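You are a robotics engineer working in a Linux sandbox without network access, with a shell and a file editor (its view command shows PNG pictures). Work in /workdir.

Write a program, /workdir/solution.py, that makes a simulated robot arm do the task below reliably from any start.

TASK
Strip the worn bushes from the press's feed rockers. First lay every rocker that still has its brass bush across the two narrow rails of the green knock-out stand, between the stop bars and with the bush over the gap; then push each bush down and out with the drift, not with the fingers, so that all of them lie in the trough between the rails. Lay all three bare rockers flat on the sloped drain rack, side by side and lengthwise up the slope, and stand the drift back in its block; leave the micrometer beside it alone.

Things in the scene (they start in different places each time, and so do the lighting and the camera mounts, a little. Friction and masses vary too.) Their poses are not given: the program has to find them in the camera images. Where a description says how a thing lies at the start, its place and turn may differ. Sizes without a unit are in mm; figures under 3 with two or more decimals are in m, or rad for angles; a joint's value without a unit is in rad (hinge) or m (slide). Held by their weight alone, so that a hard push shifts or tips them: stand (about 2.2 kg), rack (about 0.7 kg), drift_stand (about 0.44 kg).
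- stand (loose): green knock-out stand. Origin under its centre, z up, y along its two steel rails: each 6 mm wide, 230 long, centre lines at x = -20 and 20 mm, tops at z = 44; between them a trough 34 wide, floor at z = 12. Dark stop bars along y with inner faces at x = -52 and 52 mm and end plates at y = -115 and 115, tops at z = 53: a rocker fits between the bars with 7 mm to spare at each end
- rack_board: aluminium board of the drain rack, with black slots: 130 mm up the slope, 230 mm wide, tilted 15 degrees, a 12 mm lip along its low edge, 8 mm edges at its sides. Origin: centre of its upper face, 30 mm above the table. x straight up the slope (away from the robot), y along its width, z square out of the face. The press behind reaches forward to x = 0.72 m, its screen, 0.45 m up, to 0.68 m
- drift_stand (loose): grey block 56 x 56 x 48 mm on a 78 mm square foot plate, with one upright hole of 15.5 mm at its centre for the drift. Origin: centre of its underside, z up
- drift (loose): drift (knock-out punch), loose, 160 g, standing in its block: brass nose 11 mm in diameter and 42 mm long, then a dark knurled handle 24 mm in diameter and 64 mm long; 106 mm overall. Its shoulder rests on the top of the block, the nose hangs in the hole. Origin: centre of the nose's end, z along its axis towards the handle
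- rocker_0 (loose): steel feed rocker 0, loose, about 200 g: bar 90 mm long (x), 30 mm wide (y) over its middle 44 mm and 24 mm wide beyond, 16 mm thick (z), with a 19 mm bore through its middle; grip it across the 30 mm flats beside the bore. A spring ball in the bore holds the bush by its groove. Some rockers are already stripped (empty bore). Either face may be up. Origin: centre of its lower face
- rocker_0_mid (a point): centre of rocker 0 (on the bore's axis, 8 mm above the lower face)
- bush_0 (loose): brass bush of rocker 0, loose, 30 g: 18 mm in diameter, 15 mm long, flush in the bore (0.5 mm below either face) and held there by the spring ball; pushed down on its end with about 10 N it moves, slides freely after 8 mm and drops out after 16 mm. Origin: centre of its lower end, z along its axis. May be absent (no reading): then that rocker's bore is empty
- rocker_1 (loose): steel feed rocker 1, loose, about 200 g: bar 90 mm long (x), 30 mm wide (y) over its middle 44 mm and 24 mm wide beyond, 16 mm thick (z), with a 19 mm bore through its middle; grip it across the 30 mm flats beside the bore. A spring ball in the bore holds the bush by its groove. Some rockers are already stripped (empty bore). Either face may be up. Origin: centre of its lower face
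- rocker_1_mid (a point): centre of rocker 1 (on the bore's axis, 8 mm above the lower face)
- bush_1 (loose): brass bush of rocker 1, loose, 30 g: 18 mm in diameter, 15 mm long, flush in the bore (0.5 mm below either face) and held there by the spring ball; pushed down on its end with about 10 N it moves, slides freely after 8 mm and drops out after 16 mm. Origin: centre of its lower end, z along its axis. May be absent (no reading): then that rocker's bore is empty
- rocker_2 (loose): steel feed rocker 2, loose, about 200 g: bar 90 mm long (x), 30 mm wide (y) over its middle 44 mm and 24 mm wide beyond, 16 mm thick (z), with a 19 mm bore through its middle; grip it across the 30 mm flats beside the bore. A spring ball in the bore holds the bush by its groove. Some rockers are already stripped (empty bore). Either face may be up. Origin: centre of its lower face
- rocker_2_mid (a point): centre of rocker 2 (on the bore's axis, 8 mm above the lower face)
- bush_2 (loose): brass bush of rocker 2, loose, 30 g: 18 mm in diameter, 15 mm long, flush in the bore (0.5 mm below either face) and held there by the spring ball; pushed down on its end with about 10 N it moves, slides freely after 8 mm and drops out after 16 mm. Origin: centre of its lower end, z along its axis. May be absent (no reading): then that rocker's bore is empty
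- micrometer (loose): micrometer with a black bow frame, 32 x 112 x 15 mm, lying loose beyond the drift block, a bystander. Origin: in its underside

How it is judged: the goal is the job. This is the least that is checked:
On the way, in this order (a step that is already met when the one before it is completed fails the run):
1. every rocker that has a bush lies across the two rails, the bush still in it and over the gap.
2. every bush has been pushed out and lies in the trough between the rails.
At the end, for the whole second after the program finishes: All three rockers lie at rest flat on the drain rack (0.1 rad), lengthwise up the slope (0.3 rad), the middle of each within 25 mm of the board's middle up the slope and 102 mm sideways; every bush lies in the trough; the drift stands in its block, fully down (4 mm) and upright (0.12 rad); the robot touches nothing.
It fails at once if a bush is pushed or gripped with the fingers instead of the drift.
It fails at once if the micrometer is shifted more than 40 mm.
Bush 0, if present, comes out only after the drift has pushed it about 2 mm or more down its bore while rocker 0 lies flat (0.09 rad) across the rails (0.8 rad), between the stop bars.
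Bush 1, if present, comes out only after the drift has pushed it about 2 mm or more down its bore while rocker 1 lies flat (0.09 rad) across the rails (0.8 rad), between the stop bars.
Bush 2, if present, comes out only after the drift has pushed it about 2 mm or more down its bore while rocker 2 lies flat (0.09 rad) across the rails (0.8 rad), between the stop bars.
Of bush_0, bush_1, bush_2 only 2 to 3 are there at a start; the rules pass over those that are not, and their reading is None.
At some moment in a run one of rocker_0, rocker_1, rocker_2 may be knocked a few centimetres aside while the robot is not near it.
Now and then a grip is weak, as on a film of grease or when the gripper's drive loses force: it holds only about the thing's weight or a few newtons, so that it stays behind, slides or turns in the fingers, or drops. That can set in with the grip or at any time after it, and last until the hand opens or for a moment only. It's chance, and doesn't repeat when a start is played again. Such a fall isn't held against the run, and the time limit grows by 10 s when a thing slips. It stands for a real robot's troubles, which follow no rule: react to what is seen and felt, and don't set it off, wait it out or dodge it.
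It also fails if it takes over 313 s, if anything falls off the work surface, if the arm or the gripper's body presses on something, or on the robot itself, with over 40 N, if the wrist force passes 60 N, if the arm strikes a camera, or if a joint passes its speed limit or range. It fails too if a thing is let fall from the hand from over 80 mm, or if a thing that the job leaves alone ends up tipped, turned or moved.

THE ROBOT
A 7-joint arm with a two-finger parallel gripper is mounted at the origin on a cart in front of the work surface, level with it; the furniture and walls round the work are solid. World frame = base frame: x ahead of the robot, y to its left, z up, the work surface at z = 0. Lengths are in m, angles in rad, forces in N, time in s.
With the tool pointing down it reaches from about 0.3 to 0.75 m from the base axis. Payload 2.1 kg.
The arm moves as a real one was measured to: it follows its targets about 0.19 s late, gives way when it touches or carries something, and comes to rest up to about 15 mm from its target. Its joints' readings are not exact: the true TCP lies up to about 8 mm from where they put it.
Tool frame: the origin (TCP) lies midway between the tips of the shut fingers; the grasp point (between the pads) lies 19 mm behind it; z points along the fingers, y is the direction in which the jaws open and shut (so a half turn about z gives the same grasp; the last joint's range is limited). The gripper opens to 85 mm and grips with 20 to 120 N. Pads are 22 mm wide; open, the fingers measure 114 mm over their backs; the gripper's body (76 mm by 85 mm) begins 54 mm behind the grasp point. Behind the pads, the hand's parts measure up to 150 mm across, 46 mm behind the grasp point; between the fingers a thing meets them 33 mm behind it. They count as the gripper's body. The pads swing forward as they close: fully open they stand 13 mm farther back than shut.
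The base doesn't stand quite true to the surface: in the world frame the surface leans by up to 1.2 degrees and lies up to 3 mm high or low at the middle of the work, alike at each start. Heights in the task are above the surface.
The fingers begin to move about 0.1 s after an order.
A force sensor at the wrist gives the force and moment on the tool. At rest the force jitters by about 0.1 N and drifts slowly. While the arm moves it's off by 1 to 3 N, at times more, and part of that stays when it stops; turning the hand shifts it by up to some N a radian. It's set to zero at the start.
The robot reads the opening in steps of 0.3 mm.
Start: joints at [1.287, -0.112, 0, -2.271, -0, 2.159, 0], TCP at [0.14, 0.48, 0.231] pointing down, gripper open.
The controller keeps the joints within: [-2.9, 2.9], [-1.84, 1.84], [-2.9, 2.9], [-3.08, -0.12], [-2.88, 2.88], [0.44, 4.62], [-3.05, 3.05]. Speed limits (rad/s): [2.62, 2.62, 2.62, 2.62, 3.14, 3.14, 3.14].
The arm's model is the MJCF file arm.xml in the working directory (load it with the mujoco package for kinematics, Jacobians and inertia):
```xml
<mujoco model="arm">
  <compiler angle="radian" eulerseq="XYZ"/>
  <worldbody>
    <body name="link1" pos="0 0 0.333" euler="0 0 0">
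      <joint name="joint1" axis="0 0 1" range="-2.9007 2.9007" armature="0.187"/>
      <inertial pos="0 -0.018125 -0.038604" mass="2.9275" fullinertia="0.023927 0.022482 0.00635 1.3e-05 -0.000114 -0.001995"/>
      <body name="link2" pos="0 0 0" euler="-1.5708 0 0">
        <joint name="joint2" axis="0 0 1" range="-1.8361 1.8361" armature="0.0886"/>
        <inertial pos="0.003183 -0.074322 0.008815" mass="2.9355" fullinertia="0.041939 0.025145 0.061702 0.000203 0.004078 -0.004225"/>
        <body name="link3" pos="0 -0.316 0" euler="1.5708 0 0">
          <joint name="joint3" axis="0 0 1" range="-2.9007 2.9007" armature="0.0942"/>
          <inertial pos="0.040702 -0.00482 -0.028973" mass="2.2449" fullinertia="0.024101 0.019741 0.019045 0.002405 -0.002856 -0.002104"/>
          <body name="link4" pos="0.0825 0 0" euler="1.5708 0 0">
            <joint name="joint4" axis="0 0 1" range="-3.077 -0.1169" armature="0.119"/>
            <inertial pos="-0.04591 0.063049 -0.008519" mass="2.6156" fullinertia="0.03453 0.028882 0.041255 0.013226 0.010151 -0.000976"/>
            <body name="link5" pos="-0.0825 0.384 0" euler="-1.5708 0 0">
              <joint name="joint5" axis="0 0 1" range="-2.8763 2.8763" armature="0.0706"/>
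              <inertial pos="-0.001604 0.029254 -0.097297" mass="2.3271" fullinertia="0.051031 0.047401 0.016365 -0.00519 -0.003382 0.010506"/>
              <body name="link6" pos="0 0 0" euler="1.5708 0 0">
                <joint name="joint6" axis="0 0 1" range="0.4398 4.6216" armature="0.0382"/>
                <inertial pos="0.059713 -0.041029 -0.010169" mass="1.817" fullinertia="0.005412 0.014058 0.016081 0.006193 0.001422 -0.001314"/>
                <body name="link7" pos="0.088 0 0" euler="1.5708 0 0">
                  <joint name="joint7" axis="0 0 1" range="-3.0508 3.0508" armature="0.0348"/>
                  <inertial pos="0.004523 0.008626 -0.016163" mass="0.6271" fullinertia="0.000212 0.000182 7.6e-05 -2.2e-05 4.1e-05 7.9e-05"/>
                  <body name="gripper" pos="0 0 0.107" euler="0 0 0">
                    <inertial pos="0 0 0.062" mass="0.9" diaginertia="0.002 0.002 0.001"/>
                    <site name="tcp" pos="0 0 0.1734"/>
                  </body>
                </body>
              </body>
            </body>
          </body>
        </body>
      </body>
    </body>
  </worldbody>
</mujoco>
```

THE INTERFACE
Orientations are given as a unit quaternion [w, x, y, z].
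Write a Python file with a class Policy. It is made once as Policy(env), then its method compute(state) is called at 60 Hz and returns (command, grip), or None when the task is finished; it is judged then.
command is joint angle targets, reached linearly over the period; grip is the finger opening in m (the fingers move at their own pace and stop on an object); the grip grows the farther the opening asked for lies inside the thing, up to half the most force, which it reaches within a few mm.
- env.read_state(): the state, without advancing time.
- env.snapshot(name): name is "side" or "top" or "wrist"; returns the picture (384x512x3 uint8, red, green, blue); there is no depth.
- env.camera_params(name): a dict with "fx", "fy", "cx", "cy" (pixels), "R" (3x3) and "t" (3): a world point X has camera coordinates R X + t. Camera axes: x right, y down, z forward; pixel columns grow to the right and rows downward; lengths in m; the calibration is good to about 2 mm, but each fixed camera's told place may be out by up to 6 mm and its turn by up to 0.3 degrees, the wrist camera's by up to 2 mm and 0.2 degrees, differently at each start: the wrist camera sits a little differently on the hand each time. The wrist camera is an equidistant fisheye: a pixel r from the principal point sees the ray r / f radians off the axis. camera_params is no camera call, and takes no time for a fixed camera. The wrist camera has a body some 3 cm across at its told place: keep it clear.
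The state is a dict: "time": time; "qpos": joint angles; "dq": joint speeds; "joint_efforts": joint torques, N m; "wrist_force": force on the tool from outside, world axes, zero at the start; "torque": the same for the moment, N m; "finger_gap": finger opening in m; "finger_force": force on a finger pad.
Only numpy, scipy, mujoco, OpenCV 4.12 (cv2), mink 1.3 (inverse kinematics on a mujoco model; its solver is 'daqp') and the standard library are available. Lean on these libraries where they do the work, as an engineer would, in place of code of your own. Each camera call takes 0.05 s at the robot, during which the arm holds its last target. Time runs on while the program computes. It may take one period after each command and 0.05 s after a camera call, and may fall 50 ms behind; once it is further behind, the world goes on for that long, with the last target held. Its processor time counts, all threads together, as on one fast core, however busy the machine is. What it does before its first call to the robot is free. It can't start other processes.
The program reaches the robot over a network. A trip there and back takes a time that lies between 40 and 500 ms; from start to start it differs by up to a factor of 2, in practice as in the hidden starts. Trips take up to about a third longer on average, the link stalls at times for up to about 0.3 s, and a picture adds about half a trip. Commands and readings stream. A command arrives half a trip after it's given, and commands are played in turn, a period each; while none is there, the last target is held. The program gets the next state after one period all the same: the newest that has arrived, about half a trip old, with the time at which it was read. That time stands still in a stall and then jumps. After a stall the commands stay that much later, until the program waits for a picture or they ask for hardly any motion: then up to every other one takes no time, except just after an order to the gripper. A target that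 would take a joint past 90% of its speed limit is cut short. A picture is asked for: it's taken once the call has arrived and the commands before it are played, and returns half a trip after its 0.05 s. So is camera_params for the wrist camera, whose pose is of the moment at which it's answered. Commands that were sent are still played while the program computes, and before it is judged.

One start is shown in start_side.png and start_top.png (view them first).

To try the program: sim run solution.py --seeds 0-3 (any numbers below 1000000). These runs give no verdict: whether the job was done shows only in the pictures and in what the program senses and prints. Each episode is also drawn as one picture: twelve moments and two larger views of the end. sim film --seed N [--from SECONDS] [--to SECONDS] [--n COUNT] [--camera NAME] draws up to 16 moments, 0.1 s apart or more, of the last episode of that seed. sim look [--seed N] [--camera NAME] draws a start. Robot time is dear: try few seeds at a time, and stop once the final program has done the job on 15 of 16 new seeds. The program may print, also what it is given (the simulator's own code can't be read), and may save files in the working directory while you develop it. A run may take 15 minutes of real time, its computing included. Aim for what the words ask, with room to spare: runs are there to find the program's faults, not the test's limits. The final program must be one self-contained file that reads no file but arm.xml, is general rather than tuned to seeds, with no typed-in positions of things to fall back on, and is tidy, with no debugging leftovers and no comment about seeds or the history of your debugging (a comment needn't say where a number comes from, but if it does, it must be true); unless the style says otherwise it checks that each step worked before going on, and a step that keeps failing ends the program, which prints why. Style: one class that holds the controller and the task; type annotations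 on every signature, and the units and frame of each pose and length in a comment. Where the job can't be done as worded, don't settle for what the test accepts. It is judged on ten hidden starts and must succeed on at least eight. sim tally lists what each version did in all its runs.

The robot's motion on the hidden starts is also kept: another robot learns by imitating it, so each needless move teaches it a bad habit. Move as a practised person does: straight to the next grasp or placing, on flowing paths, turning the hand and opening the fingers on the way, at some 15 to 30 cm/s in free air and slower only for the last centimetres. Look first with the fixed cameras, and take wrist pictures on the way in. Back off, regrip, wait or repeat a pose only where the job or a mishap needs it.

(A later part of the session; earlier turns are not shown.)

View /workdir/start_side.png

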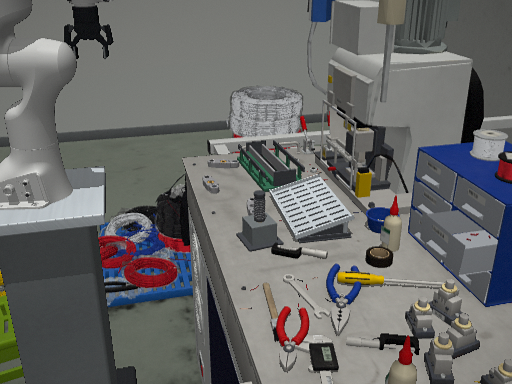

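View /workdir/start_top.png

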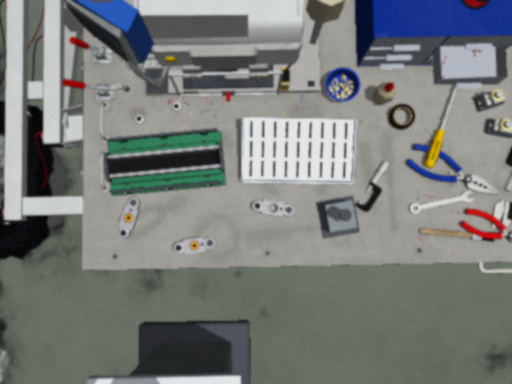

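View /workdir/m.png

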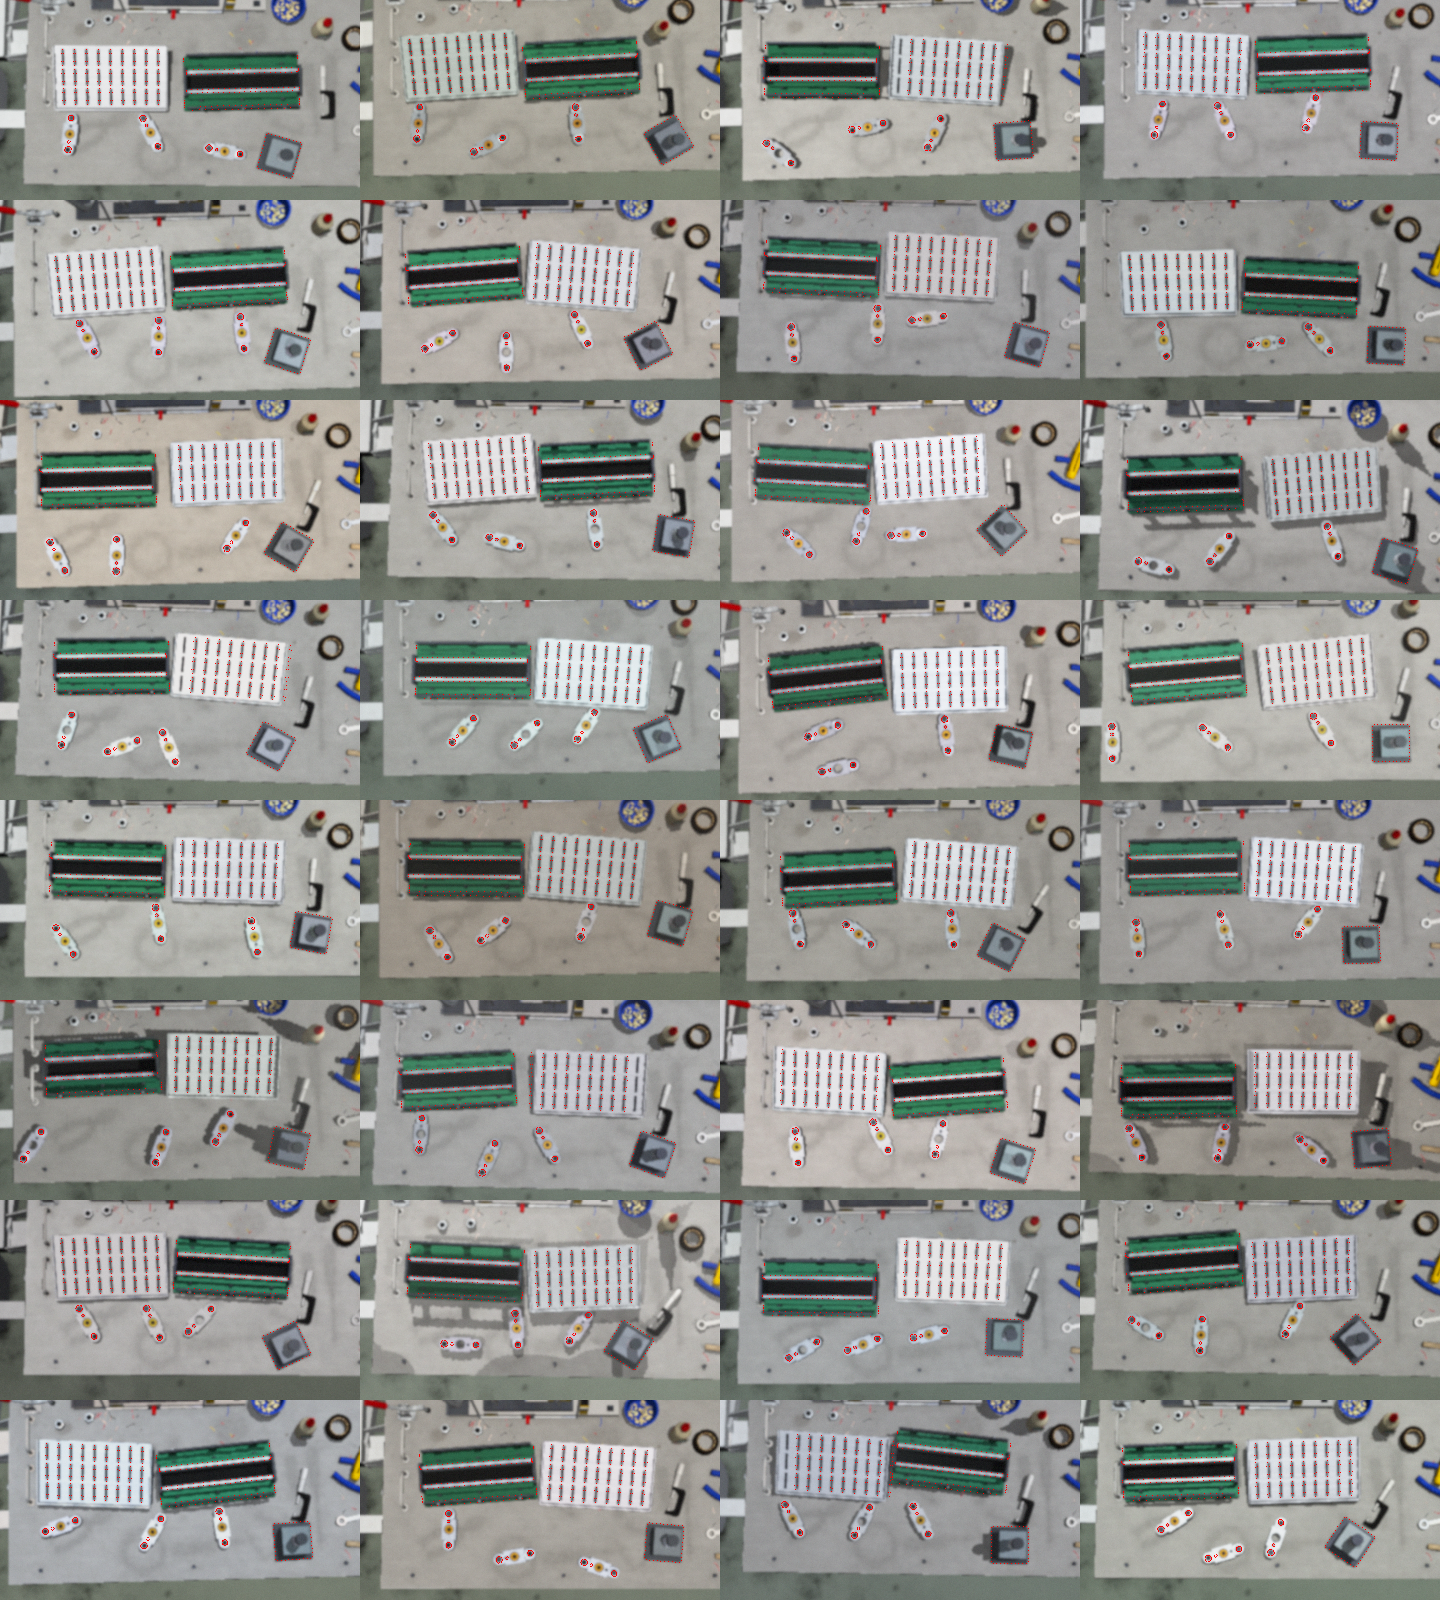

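```bash
cd /workdir; python - <<'E'
s=open('solution.py').read()
a=s.index("    def survey(self)"); b=s.index("    def standing(self)")
s=s[:a]+'''    def slot_contrast(self, view: View, rack: Array) -> float:
        """How much darker than the board beside them the slots of a rack at this pose are."""
        x, y, across = np.meshgrid(np.linspace(-0.05, 0.05, 21), np.arange(-4, 5) * RACK_PITCH, (-0.007, 0, 0.007))
        points = self.apply(rack, np.stack([x, y + across, 0 * x], axis=-1).reshape(-1, 3, 3))
        left, slot, right = np.log(self.sample(view.cues, self.project(view, points))[..., GREY] + 25).T
        return float(np.mean(np.clip(np.minimum(left, right) - slot, 0, 0.4)))

    def survey(self) -> str | None:
        """Find everything in a picture from above; returns what is missing, if anything."""
        view = self.look("top")
        x, y, *reach = WORK_AREA
        level = (0.01, 0.01, 1e-4, 1e-3, 1e-3, 0.1)
        askew = np.arange(-0.36, 0.37, 0.03)

        rough, score = self.search(view, self.stand_shape, self.pose((x, y, 0)), reach, askew)[0]
        if score < 0.45:
            return "the stand"
        self.stand, _ = self.fit(view, self.stand_shape, rough, level, (3, 2))
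        self.cover(view, self.stand, (-55, -118, 0), (55, 118, 53))

        slope = self.pose(pitch=-RACK_SLOPE)
        sloped = np.c_[self.apply(slope, self.rack_edges[:, :3]), self.apply(slope, self.rack_edges[:, 3:6]),
                       self.rack_edges[:, 6:]]
        rough, score = self.search(view, lambda _: sloped, self.pose((x, y, RACK_HEIGHT)), reach, askew)[0]
        if score < 0.35:
            return "the rack"
        rack = self.fit(view, lambda _: sloped, rough, level, (2, 2))[0] @ slope
        self.rack = max((rack @ self.pose((0, column * RACK_PITCH, 0)) for column in range(-2, 3)),
                        key=lambda pose: self.slot_contrast(view, pose))
        self.cover(view, self.rack, (-63, -113, 0), (63, 113, 0))

        plates = self.search(view, self.plate_shape, self.pose((x, y, 0)), reach, np.arange(0, np.pi / 2, 0.08), 4)
        self.block, score = max((self.search(view, self.block_shape, plate, 0.008, (-0.04, 0, 0.04))[0]
                                 for plate, _ in plates), key=lambda hit: hit[1])
        if score < 0.35:
            return "the drift's block"
        self.cover(view, self.block, (-39, -39, 0), (39, 39, 48))
        self.drift.pose = self.standing()

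        for pose, score in self.search(view, self.rocker_shape(False), self.pose((x, y, ROCKER_HALF)), reach,
                                       np.arange(0, np.pi, 0.08), 12):
            apart = all(np.linalg.norm(pose[:2, 3] - other.pose[:2, 3]) > 0.04 for other in self.rockers)
            if apart and score > 0.35 and len(self.rockers) < 3:
                self.rockers.append(Thing(name=f"rocker {len(self.rockers) + 1}", pose=pose, width=0.030, weight=2.1,
                                          bush=self.brass_in_bore(view, pose) > 0.5))
        return None if len(self.rockers) == 3 else "three rockers"

'''+s[b:]
s=s.replace("ROCKER_HALF = 0.008 ","RACK_PITCH = 0.0245                    # between the columns of slots\nROCKER_HALF = 0.008 ").replace("24.5 * MM * column","RACK_PITCH * column")
s=s.replace('''    def plate_shape(''','''    def stand_shape(self, eye: Array) -> Array:
        """The stand's rails, near stop bar and green base."""
        return self.stand_edges

    def rack_shape(self, eye: Array) -> Array:
        """The rack's slots."""
        return self.rack_edges

    def plate_shape(''')
s=s.replace("lambda _: self.stand_edges if to_stand else self.rack_edges","self.stand_shape if to_stand else self.rack_shape").replace("self.locate(view, lambda _: self.stand_edges,","self.locate(view, self.stand_shape,")
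open('solution.py','w').write(s)
s=open('dev/toptest.py').read()
s=s.replace("ims=[]\n","ims=[]\nos_=P.search\ndef srch(*a):\n    r=os_(*a); S.append([x for x in r]); return r\nP.search=srch\n").replace("P.F=[];","P.F=[]; S=[]; P.rockers=[];")
s=s.replace("[round(x[3],2) for x in P.F],[k.bush for k in P.rockers], P.stand[:2,3]*1000,P.angles(P.stand)[0]*57.3,P.angles(P.rack)[0]*57.3","[[round(x[1],2) for x in r] for r in S[:3]],[round(r[0][1],2) for r in S[3:7]],[round(x[1],2) for x in S[7] if min([np.linalg.norm(x[0][:2,3]-k.pose[:2,3]) for k in P.rockers if k.pose is not x[0]])>.04][:5],[round(P.slot_contrast(v,P.rack@P.pose((0,c*.0245,0))),2) for c in (-1,0,1)]")
open('dev/toptest.py','w').write(s)
E
python dev/mk.py; OMP_NUM_THREADS=1 python dev/toptest.py
```

```text
looks/top0.png None 0.73 [[0.75], [0.75], [0.78, 0.5, 0.47, 0.44]] [0.75, 0.34, 0.26, 0.3] [0.75, 0.72, 0.68, 0.45, 0.42] [0.32, 0.36, 0.35]
looks/top1.png None 0.69 [[0.76], [0.73], [0.72, 0.45, 0.45, 0.45]] [0.69, 0.27, 0.27, 0.35] [0.71, 0.69, 0.65, 0.43, 0.41] [0.33, 0.36, 0.32]
looks/top2.png None 0.69 [[0.76], [0.62], [0.62, 0.58, 0.49, 0.46]] [0.54, 0.4, 0.27, 0.31] [0.69, 0.66, 0.6, 0.43, 0.41] [0.32, 0.33, 0.29]
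looks/top3.png None 0.69 [[0.72], [0.62], [0.74, 0.45, 0.44, 0.43]] [0.72, 0.33, 0.27, 0.26] [0.71, 0.64, 0.62, 0.45, 0.43] [0.29, 0.32, 0.29]
looks/top4.png None 0.69 [[0.74], [0.75], [0.76, 0.47, 0.46, 0.41]] [0.73, 0.29, 0.33, 0.27] [0.73, 0.71, 0.69, 0.49, 0.42] [0.33, 0.35, 0.31]
looks/top5.png None 0.73 [[0.67], [0.53], [0.78, 0.59, 0.47, 0.46]] [0.71, 0.41, 0.28, 0.29] [0.71, 0.7, 0.64, 0.48, 0.42] [0.27, 0.29, 0.27]
looks/top6.png None 0.69 [[0.72], [0.58], [0.75, 0.51, 0.45, 0.44]] [0.66, 0.36, 0.54, 0.27] [0.73, 0.71, 0.67, 0.43, 0.41] [0.29, 0.32, 0.28]
looks/top7.png None 0.7 [[0.77], [0.73], [0.74, 0.49, 0.47, 0.42]] [0.74, 0.67, 0.28, 0.32] [0.74, 0.7, 0.67, 0.51, 0.38] [0.33, 0.36, 0.32]
looks/top8.png None 0.68 [[0.78], [0.61], [0.75, 0.5, 0.49, 0.43]] [0.72, 0.29, 0.37, 0.29] [0.75, 0.72, 0.68, 0.47, 0.45] [0.3, 0.33, 0.3]
looks/top9.png None 0.68 [[0.69], [0.56], [0.66, 0.54, 0.47, 0.45]] [0.58, 0.38, 0.29, 0.29] [0.73, 0.72, 0.69, 0.47, 0.45] [0.28, 0.29, 0.27]
looks/top10.png None 0.68 [[0.69], [0.51], [0.69, 0.44, 0.4, 0.4]] [0.69, 0.28, 0.37, 0.38] [0.67, 0.66, 0.64, 0.43, 0.41] [0.25, 0.26, 0.24]
looks/top11.png None 0.67 [[0.76], [0.75], [0.62, 0.54, 0.45, 0.45]] [0.51, 0.37, 0.28, 0.32] [0.74, 0.73, 0.71, 0.45, 0.44] [0.32, 0.36, 0.32]
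looks/top12.png None 0.7 [[0.7], [0.53], [0.74, 0.54, 0.47, 0.44]] [0.73, 0.39, 0.3, 0.33] [0.73, 0.71, 0.67, 0.43, 0.42] [0.27, 0.28, 0.25]
looks/top13.png None 0.67 [[0.77], [0.66], [0.72, 0.44, 0.4, 0.4]] [0.69, 0.33, 0.32, 0.27] [0.75, 0.69, 0.64, 0.41, 0.38] [0.31, 0.35, 0.31]
looks/top14.png None 0.7 [[0.67], [0.73], [0.77, 0.46, 0.43, 0.43]] [0.68, 0.29, 0.31, 0.33] [0.73, 0.69, 0.65, 0.43, 0.41] [0.3, 0.34, 0.32]
looks/top15.png None 0.72 [[0.72], [0.72], [0.69, 0.47, 0.45, 0.41]] [0.62, 0.35, 0.62, 0.4] [0.74, 0.72, 0.72, 0.48, 0.44] [0.31, 0.35, 0.34]
looks/top16.png None 0.74 [[0.67], [0.57], [0.72, 0.57, 0.48, 0.45]] [0.64, 0.38, 0.37, 0.3] [0.7, 0.66, 0.66, 0.43, 0.43] [0.3, 0.31, 0.28]
looks/top17.png None 0.75 [[0.74], [0.7], [0.6, 0.45, 0.43, 0.41]] [0.61, 0.28, 0.41, 0.24] [0.71, 0.63, 0.63, 0.42, 0.4] [0.32, 0.35, 0.31]
looks/top18.png None 0.73 [[0.7], [0.57], [0.75, 0.49, 0.48, 0.45]] [0.68, 0.29, 0.34, 0.29] [0.7, 0.69, 0.67, 0.49, 0.43] [0.29, 0.3, 0.26]
looks/top19.png None 0.71 [[0.63], [0.57], [0.75, 0.51, 0.43, 0.4]] [0.69, 0.36, 0.27, 0.3] [0.72, 0.67, 0.64, 0.45, 0.43] [0.28, 0.3, 0.28]
looks/top20.png None 0.7 [[0.7], [0.68], [0.62, 0.46, 0.43, 0.4]] [0.62, 0.23, 0.4, 0.23] [0.72, 0.69, 0.65, 0.46, 0.45] [0.3, 0.34, 0.31]
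looks/top21.png None 0.69 [[0.66], [0.57], [0.65, 0.43, 0.37, 0.37]] [0.62, 0.4, 0.24, 0.27] [0.66, 0.62, 0.62, 0.48, 0.45] [0.3, 0.31, 0.28]
looks/top22.png None 0.67 [[0.7], [0.52], [0.75, 0.53, 0.45, 0.45]] [0.7, 0.36, 0.28, 0.34] [0.75, 0.71, 0.65, 0.52, 0.45] [0.26, 0.27, 0.26]
looks/top23.png None 0.6 [[0.75], [0.58], [0.71, 0.47, 0.44, 0.42]] [0.63, 0.3, 0.34, 0.35] [0.73, 0.71, 0.66, 0.44, 0.44] [0.27, 0.28, 0.28]
looks/top24.png None 0.65 [[0.73], [0.72], [0.78, 0.58, 0.46, 0.45]] [0.75, 0.41, 0.36, 0.28] [0.72, 0.7, 0.66, 0.46, 0.45] [0.33, 0.36, 0.32]
looks/top25.png None 0.73 [[0.71], [0.54], [0.65, 0.45, 0.43, 0.4]] [0.66, 0.28, 0.31, 0.29] [0.74, 0.66, 0.59, 0.45, 0.38] [0.27, 0.3, 0.28]
looks/top26.png None 0.78 [[0.77], [0.61], [0.73, 0.5, 0.45, 0.41]] [0.63, 0.37, 0.32, 0.33] [0.72, 0.69, 0.67, 0.47, 0.45] [0.3, 0.33, 0.29]
looks/top27.png None 0.78 [[0.74], [0.5], [0.78, 0.47, 0.44, 0.44]] [0.73, 0.44, 0.3, 0.29] [0.69, 0.67, 0.64, 0.43, 0.41] [0.26, 0.27, 0.26]
looks/top28.png None 0.79 [[0.77], [0.76], [0.67, 0.46, 0.42, 0.42]] [0.67, 0.44, 0.31, 0.3] [0.71, 0.71, 0.69, 0.46, 0.44] [0.32, 0.35, 0.31]
looks/top29.png None 0.75 [[0.71], [0.67], [0.73, 0.5, 0.44, 0.43]] [0.68, 0.36, 0.27, 0.66] [0.76, 0.7, 0.66, 0.44, 0.41] [0.31, 0.34, 0.31]
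looks/top30.png None 0.72 [[0.67], [0.56], [0.64, 0.44, 0.44, 0.43]] [0.64, 0.33, 0.28, 0.27] [0.74, 0.72, 0.66, 0.43, 0.43] [0.29, 0.29, 0.29]
looks/top31.png None 0.73 [[0.71], [0.56], [0.69, 0.48, 0.46, 0.44]] [0.72, 0.45, 0.29, 0.29] [0.75, 0.72, 0.67, 0.49, 0.47] [0.29, 0.31, 0.3]
```

```bash
cd /workdir; python - <<'E'
s=open('solution.py').read()
a=s.index("    def slot_contrast("); b=s.index("    def survey(self)")
s=s[:a]+'''    def slot_contrast(self, view: View, rack: Array) -> float:
        """How well a rack at this pose shows dark slots in an evenly bright board."""
        x, y, across = np.meshgrid(np.linspace(-0.05, 0.05, 21), np.arange(-4, 5) * RACK_PITCH,
                                   (-0.012, -0.007, 0, 0.007, 0.012))
        points = self.apply(rack, np.stack([x, y + across, 0 * x], axis=-1).reshape(-1, 5, 3))
        grey = np.log(self.sample(view.cues, self.project(view, points))[..., GREY] + 25)
        board = np.delete(grey, 2, axis=1)
        return float(np.mean(np.clip(board.min(axis=1) - grey[:, 2], 0, 0.4) - np.clip(np.ptp(board, axis=1), 0, 0.4)))

'''+s[b:]
open('solution.py','w').write(s)
E
python dev/mk.py; OMP_NUM_THREADS=1 python dev/toptest.py | sed 's/\[\[.*\] \[/[/' | paste - - - -; sim run dev/run.py --seeds 0; cat $(ls -t data/run*.txt | head -1)
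```

```text
looks/top0.png None 0.77 [0.31, 0.34, 0.27]	looks/top1.png None 0.73 [0.26, 0.33, 0.28]	looks/top2.png None 0.72 [0.21, 0.25, 0.24]	looks/top3.png None 0.71 [0.22, 0.28, 0.24]
looks/top4.png None 0.71 [0.26, 0.34, 0.28]	looks/top5.png None 0.72 [0.22, 0.23, 0.19]	looks/top6.png None 0.65 [0.24, 0.28, 0.21]	looks/top7.png None 0.57 [0.26, 0.33, 0.27]
looks/top8.png None 0.66 [0.26, 0.3, 0.25]	looks/top9.png None 0.79 [0.2, 0.24, 0.22]	looks/top10.png None 0.79 [0.2, 0.22, 0.17]	looks/top11.png None 0.77 [0.26, 0.32, 0.26]
looks/top12.png None 0.59 [0.21, 0.24, 0.18]	looks/top13.png None 0.52 [0.26, 0.33, 0.25]	looks/top14.png None 0.52 [0.26, 0.33, 0.25]	looks/top15.png None 0.55 [0.27, 0.33, 0.31]
looks/top16.png None 0.54 [0.25, 0.27, 0.19]	looks/top17.png None 0.52 [0.28, 0.33, 0.25]	looks/top18.png None 0.52 [0.22, 0.25, 0.18]	looks/top19.png None 0.53 [0.22, 0.26, 0.21]
looks/top20.png None 0.53 [0.24, 0.24, 0.17]	looks/top21.png None 0.56 [0.22, 0.24, 0.18]	looks/top22.png None 0.52 [0.19, 0.22, 0.2]	looks/top23.png None 0.53 [0.18, 0.2, 0.17]
looks/top24.png None 0.52 [0.26, 0.33, 0.27]	looks/top25.png None 0.7 [0.21, 0.23, 0.2]	looks/top26.png None 0.69 [0.24, 0.3, 0.24]	looks/top27.png None 0.7 [0.15, 0.19, 0.18]
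looks/top28.png None 0.69 [0.26, 0.34, 0.26]	looks/top29.png None 0.71 [0.25, 0.32, 0.24]	looks/top30.png None 0.69 [0.19, 0.22, 0.17]	looks/top31.png None 0.69 [0.23, 0.26, 0.22]
seed 0: ran (54.01 s, 0.38 s of it while the program computed)
  peaks (forces smoothed over 0.04 s; joint_speed as a share of its limit): {'wrist_N': 10.28, 'joint_speed': 0.56}
  printed:
    22.8 s, stripping rocker 1: the drift slipped out
    36.7 s, returning the drift: the drift missed its hole
    39.0 s, returning the drift: the drift missed its hole
    41.4 s, returning the drift: the drift missed its hole
    43.7 s, returning the drift: the drift missed its hole
    50.0 s, racking rocker 1: rocker 1 slipped out
    50.9 s, racking rocker 1: rocker 1 is not to be seen
    51.5 s, racking rocker 1: rocker 1 is not to be seen
    52.0 s, racking rocker 1: rocker 1 is not to be seen
    52.5 s, racking rocker 1: rocker 1 is not to be seen
    Stopped: racking rocker 1 failed 5 times.
    log 1715
seed 0 drawn, picture: /workdir/pics/film_6_0.png
1 run
  0.21 PIC 0 top err [-0.  0.  0.] dq 0.001
  0.21 trip 0.050 stand [ 592.7 -287.7    0. ] [ 1.5 -0.   0. ] rack [599.7 -15.   30. ] [ -0. -15.   0.] block [ 439. -368.    0.] [73.3  0.   0. ]
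  0.21   rocker 1 [485.8 -97.4   8. ] [27.5  0.   0. ] True
  0.21   rocker 2 [483.7  71.    8. ] [174.2   0.    0. ] True
  0.21   rocker 3 [ 447.9 -253.1    8. ] [77.9  0.   0. ] True
  0.21   cpu 0.833
  2.96 PIC 1 wrist err [0.5 0.9 0.1] dq 0.003
  2.96   spot rocker 2 True [483.8  67.6  12.6] [-7.3 -0.2  0. ] m 0.77 d [ 0.1 -3.3  4.6] brass 1.00
  2.96   cpu 0.041
  4.33 grip rocker 2 True gap 29.1 ff 27 F [-5.1 -3.2 23.3] err [0.5 0.3 1.1]
  6.26 PIC 2 wrist err [-0.8  2.1 -0.8] dq 0.031
  6.26   in_hand True [ 1.1 -0.7 -3.8] [179.9  -0.7   0. ] m 0.54 was [-0.5 -0.4  3.4] [-0.  0. -0.]
  6.26   locate [ 591.3 -292.6    5.9] [ 0.4  0.1 -0.1] m 0.75 d [-1.5 -4.9  5.9]
  6.26   cpu 0.067
  7.04 release gap 28.1 ff 61 F [ 0.6 -1.  -2.9] err [-0.5  1.9  0.5]
  8.81 PIC 3 wrist err [-0.1  0.6  0.7] dq 0.001
  8.81   spot rocker 3 True [ 447.8 -256.9   13. ] [78.  -0.2 -0. ] m 0.82 d [-0.1 -3.7  5. ] brass 1.00
 10.25 grip rocker 3 True gap 29.1 ff 26 F [-5.1  4.5 25.9] err [ 0.5 -0.3  2.3]
 11.97 PIC 4 wrist err [-0.   0.7 -1. ] dq 0.019
 11.97   in_hand True [ 1.6 -0.7 -2.3] [0.2 0.8 0.1] m 0.56 was [0.1 0.6 2.2] [ 0.  -0.1  0.1]
 11.97   locate [ 592.4 -294.3    4.4] [ 0.4  0.2 -0.1] m 0.69 d [ 1.2 -1.7 -1.5]
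 11.97   spot rocker 2 True [ 590.6 -226.2   55.5] [-2.   0.2 -0. ] m 0.57 d [ 0.1  0.3 -1. ] brass 0.38 on stand [-1.4 68.  51.2] [-2.4  0.   0.1]
 11.97   cpu 0.098
 12.80 release gap 28.1 ff 61 F [ 0.8 -0.5 -2.9] err [0.5 0.6 0.3]
 14.47 PIC 5 wrist err [ 1.8 -2.4  1.4] dq 0.004
 14.47   spot rocker 1 True [ 488.  -101.9   12.5] [25.7 -0.2 -0. ] m 0.82 d [ 2.2 -4.5  4.5] brass 1.00
 14.47   cpu 0.045
 15.87 grip rocker 1 True gap 29.1 ff 27 F [-6.7  0.4 27.8] err [ 0.7 -0.4  1.5]
 17.76 PIC 6 wrist err [-1.1  1.5 -0.3] dq 0.012
 17.76   in_hand True [ 1.8 -1.3 -4.8] [-180.    -0.7   -0.1] m 0.55 was [-0.5  0.6  3. ] [0.1 0.  0.1]
 17.76   locate [ 593.7 -293.9    2.7] [ 0.4  0.2 -0.2] m 0.58 d [ 1.3  0.4 -1.7]
 17.76   spot rocker 2 True [ 592.  -225.7   54.1] [-1.6  0.1 -0. ] m 0.65 d [ 1.4  0.5 -1.4] brass 0.33 on stand [-1.5 68.1 51.6] [-2.  -0.1  0.2]
 17.76   spot rocker 3 True [ 592.9 -294.    54.6] [ 0.4  0.4 -0.2] m 0.57 d [-0.2  0.1 -0.3] brass 0.71 on stand [-1.  -0.2 52. ] [0.  0.2 0. ]
 17.76   cpu 0.126
 18.57 release gap 28.1 ff 61 F [ 0.6 -0.7 -3. ] err [-0.8  0.7  0. ]
 20.32 PIC 7 wrist err [ 1.8  0.8 -0.8] dq 0.003
 20.32   locate [ 439.6 -374.6    5.7] [72.6  0.3 -0. ] m 0.57 d [ 0.7 -6.6  5.7]
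 21.61 grip the drift True gap 22.8 ff 59 F [ 0.2 -0.2  2.7] err [1.  0.3 1.5]
 22.35 release gap 14.0 ff 0 F [ 1.  -0.3  1.8] err [-97.4   2.   -0. ]
 23.81 PIC 8 wrist err [ 3.3  1.8 -0.6] dq 0.019
 23.81   locate [ 439.8 -373.5    5.5] [72.4  0.2  0.2] m 0.75 d [ 0.2  1.  -0.1]
 23.81   cpu 0.044
 26.02 grip the drift True gap 23.1 ff 38 F [-2.1  1.8 16.2] err [-7.4 -0.6 -5.3]
 27.59 PIC 9 wrist err [6.5 4.3 3.6] dq 0.038
 27.59   in_hand True [ 7.9 -0.8 23.1] [-0.1  0.6  0.1] m 0.79 was [ 7.5  0.5 20.3] [-0.1  0.2  0.2]
 27.59   locate [ 593.9 -294.     1.3] [ 0.1  0.3 -0.3] m 0.55 d [ 0.1 -0.1 -1.4]
 27.59   spot rocker 1 True [ 592.2 -357.5   54.4] [ 0.   0.3 -0.2] m 0.64 d [-2.1  0.8  1.1] brass 0.67 on stand [ -2.1 -63.7  52.7] [-0.1 -0.   0.1]
 27.59   spot rocker 2 True [ 592.5 -225.8   52.5] [-1.9  0.1 -0.1] m 0.65 d [ 0.5 -0.1 -1.5] brass 0.38 on stand [-1.5 67.9 51.6] [-2.  -0.2  0.2]
 27.59   spot rocker 3 True [ 593.1 -294.4   54. ] [ 0.2  0.4 -0.2] m 0.70 d [ 0.1 -0.4 -0.6] brass 0.96 on stand [-1.1 -0.6 52.7] [0.1 0.1 0.1]
 27.59   cpu 0.157
 30.03 PIC 10 wrist err [ 2.2 -0.   5.7] dq 0.005
 30.03   in_hand True [ 8.1 -0.9 23.9] [-0.1  0.8  0.1] m 0.69 was [ 7.9 -0.8 23.1] [-0.1  0.6  0.1]
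 30.03   locate [ 593.1 -295.     4. ] [ 0.3  0.3 -0.3] m 0.59 d [-0.8 -0.9  2.7]
 30.03   spot rocker 1 True [ 591.6 -358.1   57.2] [ 0.   0.3 -0.2] m 0.75 d [-0.7 -0.6  2.8] brass 0.00 on stand [ -2.1 -63.4  52.8] [-0.2 -0.   0.1]
 30.03   spot rocker 2 True [ 591.3 -226.9   55.6] [-1.6 -0.1 -0.1] m 0.67 d [-1.1 -1.   3. ] brass 0.50 on stand [-1.7 67.8 51.9] [-1.9 -0.4  0.3]
 30.03   spot rocker 3 True [ 592.5 -295.    55.3] [ 0.3  0.5 -0.2] m 0.65 d [-0.5 -0.6  1.3] brass 1.00 on stand [-0.8 -0.3 51.3] [0.  0.2 0.2]
 30.03   cpu 0.133
 32.44 PIC 11 wrist err [1.4 0.8 5.9] dq 0.006
 32.44   in_hand True [ 8.3 -0.8 24.4] [-0.1  1.7  0.1] m 0.70 was [ 8.1 -0.9 23.9] [-0.1  0.8  0.1]
 32.44   locate [ 592.6 -295.     5.6] [ 0.3  0.2 -0.3] m 0.57 d [-0.5 -0.   1.5]
 32.44   spot rocker 1 True [ 590.7 -357.7   59.1] [ 0.1  0.3 -0.2] m 0.76 d [-0.9  0.4  1.9] brass 0.00 on stand [ -2.4 -63.   53.2] [-0.2  0.   0.1]
 32.44   spot rocker 2 True [ 591.  -226.8   56.2] [-1.5  0.  -0.1] m 0.64 d [-0.4  0.1  0.6] brass 0.58 on stand [-1.5 67.9 51. ] [-1.8 -0.2  0.3]
 32.44   spot rocker 3 True [ 591.1 -294.8   58.3] [ 0.3  0.4 -0.2] m 0.77 d [-1.5  0.2  3. ] brass 0.29 on stand [-1.7 -0.1 52.8] [0.  0.2 0.2]
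 32.44   cpu 0.156
 35.35 PIC 12 wrist err [-1.1  0.   0.5] dq 0.015
 35.35   in_hand True [ 8.3 -0.9 24.3] [-0.1  1.4  0.1] m 0.53 was [ 8.3 -0.8 24.4] [-0.1  1.7  0.1]
 35.35   locate [ 439.7 -374.9    4.1] [72.4  0.3  0.2] m 0.57 d [-0.2 -1.4 -1.5]
 35.35   cpu 0.046
 36.73 HALT F [-1.7  1.  11.6] at [ 432.3 -374.4   65.2]
 37.67 PIC 13 wrist err [-0.6  0.8 -1.6] dq 0.002
 37.67   in_hand True [ 8.3 -1.1 24.2] [-0.1  1.4  0.1] m 0.55 was [ 8.3 -0.9 24.3] [-0.1  1.4  0.1]
 37.67   locate [ 439.8 -375.     3.6] [72.4  0.4  0.1] m 0.57 d [ 0.1 -0.1 -0.4]
 37.67   cpu 0.044
 39.02 HALT F [0.4 0.2 4.2] at [ 432.3 -373.4   65.5]
 40.05 PIC 14 wrist err [-1.   0.3 -0.9] dq 0.011
 40.05   in_hand True [ 8.4 -1.  24.1] [-0.1  1.3  0.1] m 0.54 was [ 8.3 -1.1 24.2] [-0.1  1.4  0.1]
 40.05   locate [ 439.7 -375.     3.6] [72.4  0.4  0.1] m 0.59 d [-0.  -0.  -0.1]
 40.05   cpu 0.043
 41.39 HALT F [-3.8  5.8 32.8] at [ 432.3 -373.5   65.1]
 42.34 PIC 15 wrist err [-1.   0.4 -1.4] dq 0.003
 42.34   in_hand True [ 8.4 -1.1 24.1] [-0.1  1.5  0.1] m 0.56 was [ 8.4 -1.  24.1] [-0.1  1.3  0.1]
 42.34   locate [ 439.8 -375.1    3.8] [72.4  0.5  0.1] m 0.59 d [ 0.1 -0.1  0.2]
 42.34   cpu 0.044
 43.67 HALT F [-4.   5.4 32.5] at [ 432.5 -373.6   65.1]
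 44.73 PIC 16 wrist err [-1.4  0.9 -3.1] dq 0.010
 44.73   in_hand True [ 8.4 -1.1 24. ] [-0.1  1.5  0.1] m 0.56 was [ 8.4 -1.1 24.1] [-0.1  1.5  0.1]
 44.73   locate [ 439.8 -375.1    3.9] [72.4  0.5  0.1] m 0.58 d [-0.   0.   0.1]
 44.73   cpu 0.047
 46.19 release gap 22.8 ff 62 F [-3.1  4.  24.1] err [ 0.7 -0.1  5.5]
 48.20 PIC 17 wrist err [-0.1  0.5 -1.7] dq 0.019
 48.20   spot rocker 1 True [ 592.4 -357.7   57.9] [ 0.2  0.5 -0.3] m 0.75 d [ 1.7  0.  -1.2] brass 0.00 on stand [ -0.7 -63.   52. ] [-0.1  0.3  0.1]
 48.20   cpu 0.050
 49.38 grip rocker 1 True gap 29.1 ff 25 F [-2.2  1.4 18.4] err [-0.  -0.1  0.6]
 49.82 release gap 21.5 ff 0 F [ 1.8 -3.3  0.6] err [  7.2 -85.4 -14.1]
 50.89 PIC 18 wrist err [ 0.3 -1.3 -0.6] dq 0.002
 50.89   spot rocker 1 False [ 591.2 -301.9   94.6] [ 0.3 -2.7 -0.3] m 0.27 d [0. 0. 0.] brass 0.00 on stand [-1.9 -7.5 89. ] [-0. -3.  0.]
 50.89   cpu 0.209
 51.50 PIC 19 wrist err [-0.  -0.8 -1. ] dq 0.006
 51.50   spot rocker 1 False [ 591.2 -301.9   94.6] [ 0.3 -2.7 -0.3] m 0.25 d [0. 0. 0.] brass 0.00 on stand [-1.9 -7.5 89. ] [-0. -3.  0.]
 51.50   cpu 0.192
 52.03 PIC 20 wrist err [-0.1 -0.2 -0.5] dq 0.006
 52.03   spot rocker 1 False [ 591.2 -301.9   94.6] [ 0.3 -2.7 -0.3] m 0.24 d [0. 0. 0.] brass 0.00 on stand [-1.9 -7.5 89. ] [-0. -3.  0.]
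 52.03   cpu 0.189
 52.55 PIC 21 wrist err [-0.1 -0.  -0.3] dq 0.002
 52.55   spot rocker 1 False [ 591.2 -301.9   94.6] [ 0.3 -2.7 -0.3] m 0.27 d [0. 0. 0.] brass 0.00 on stand [-1.9 -7.5 89. ] [-0. -3.  0.]
 52.55   cpu 0.189
```

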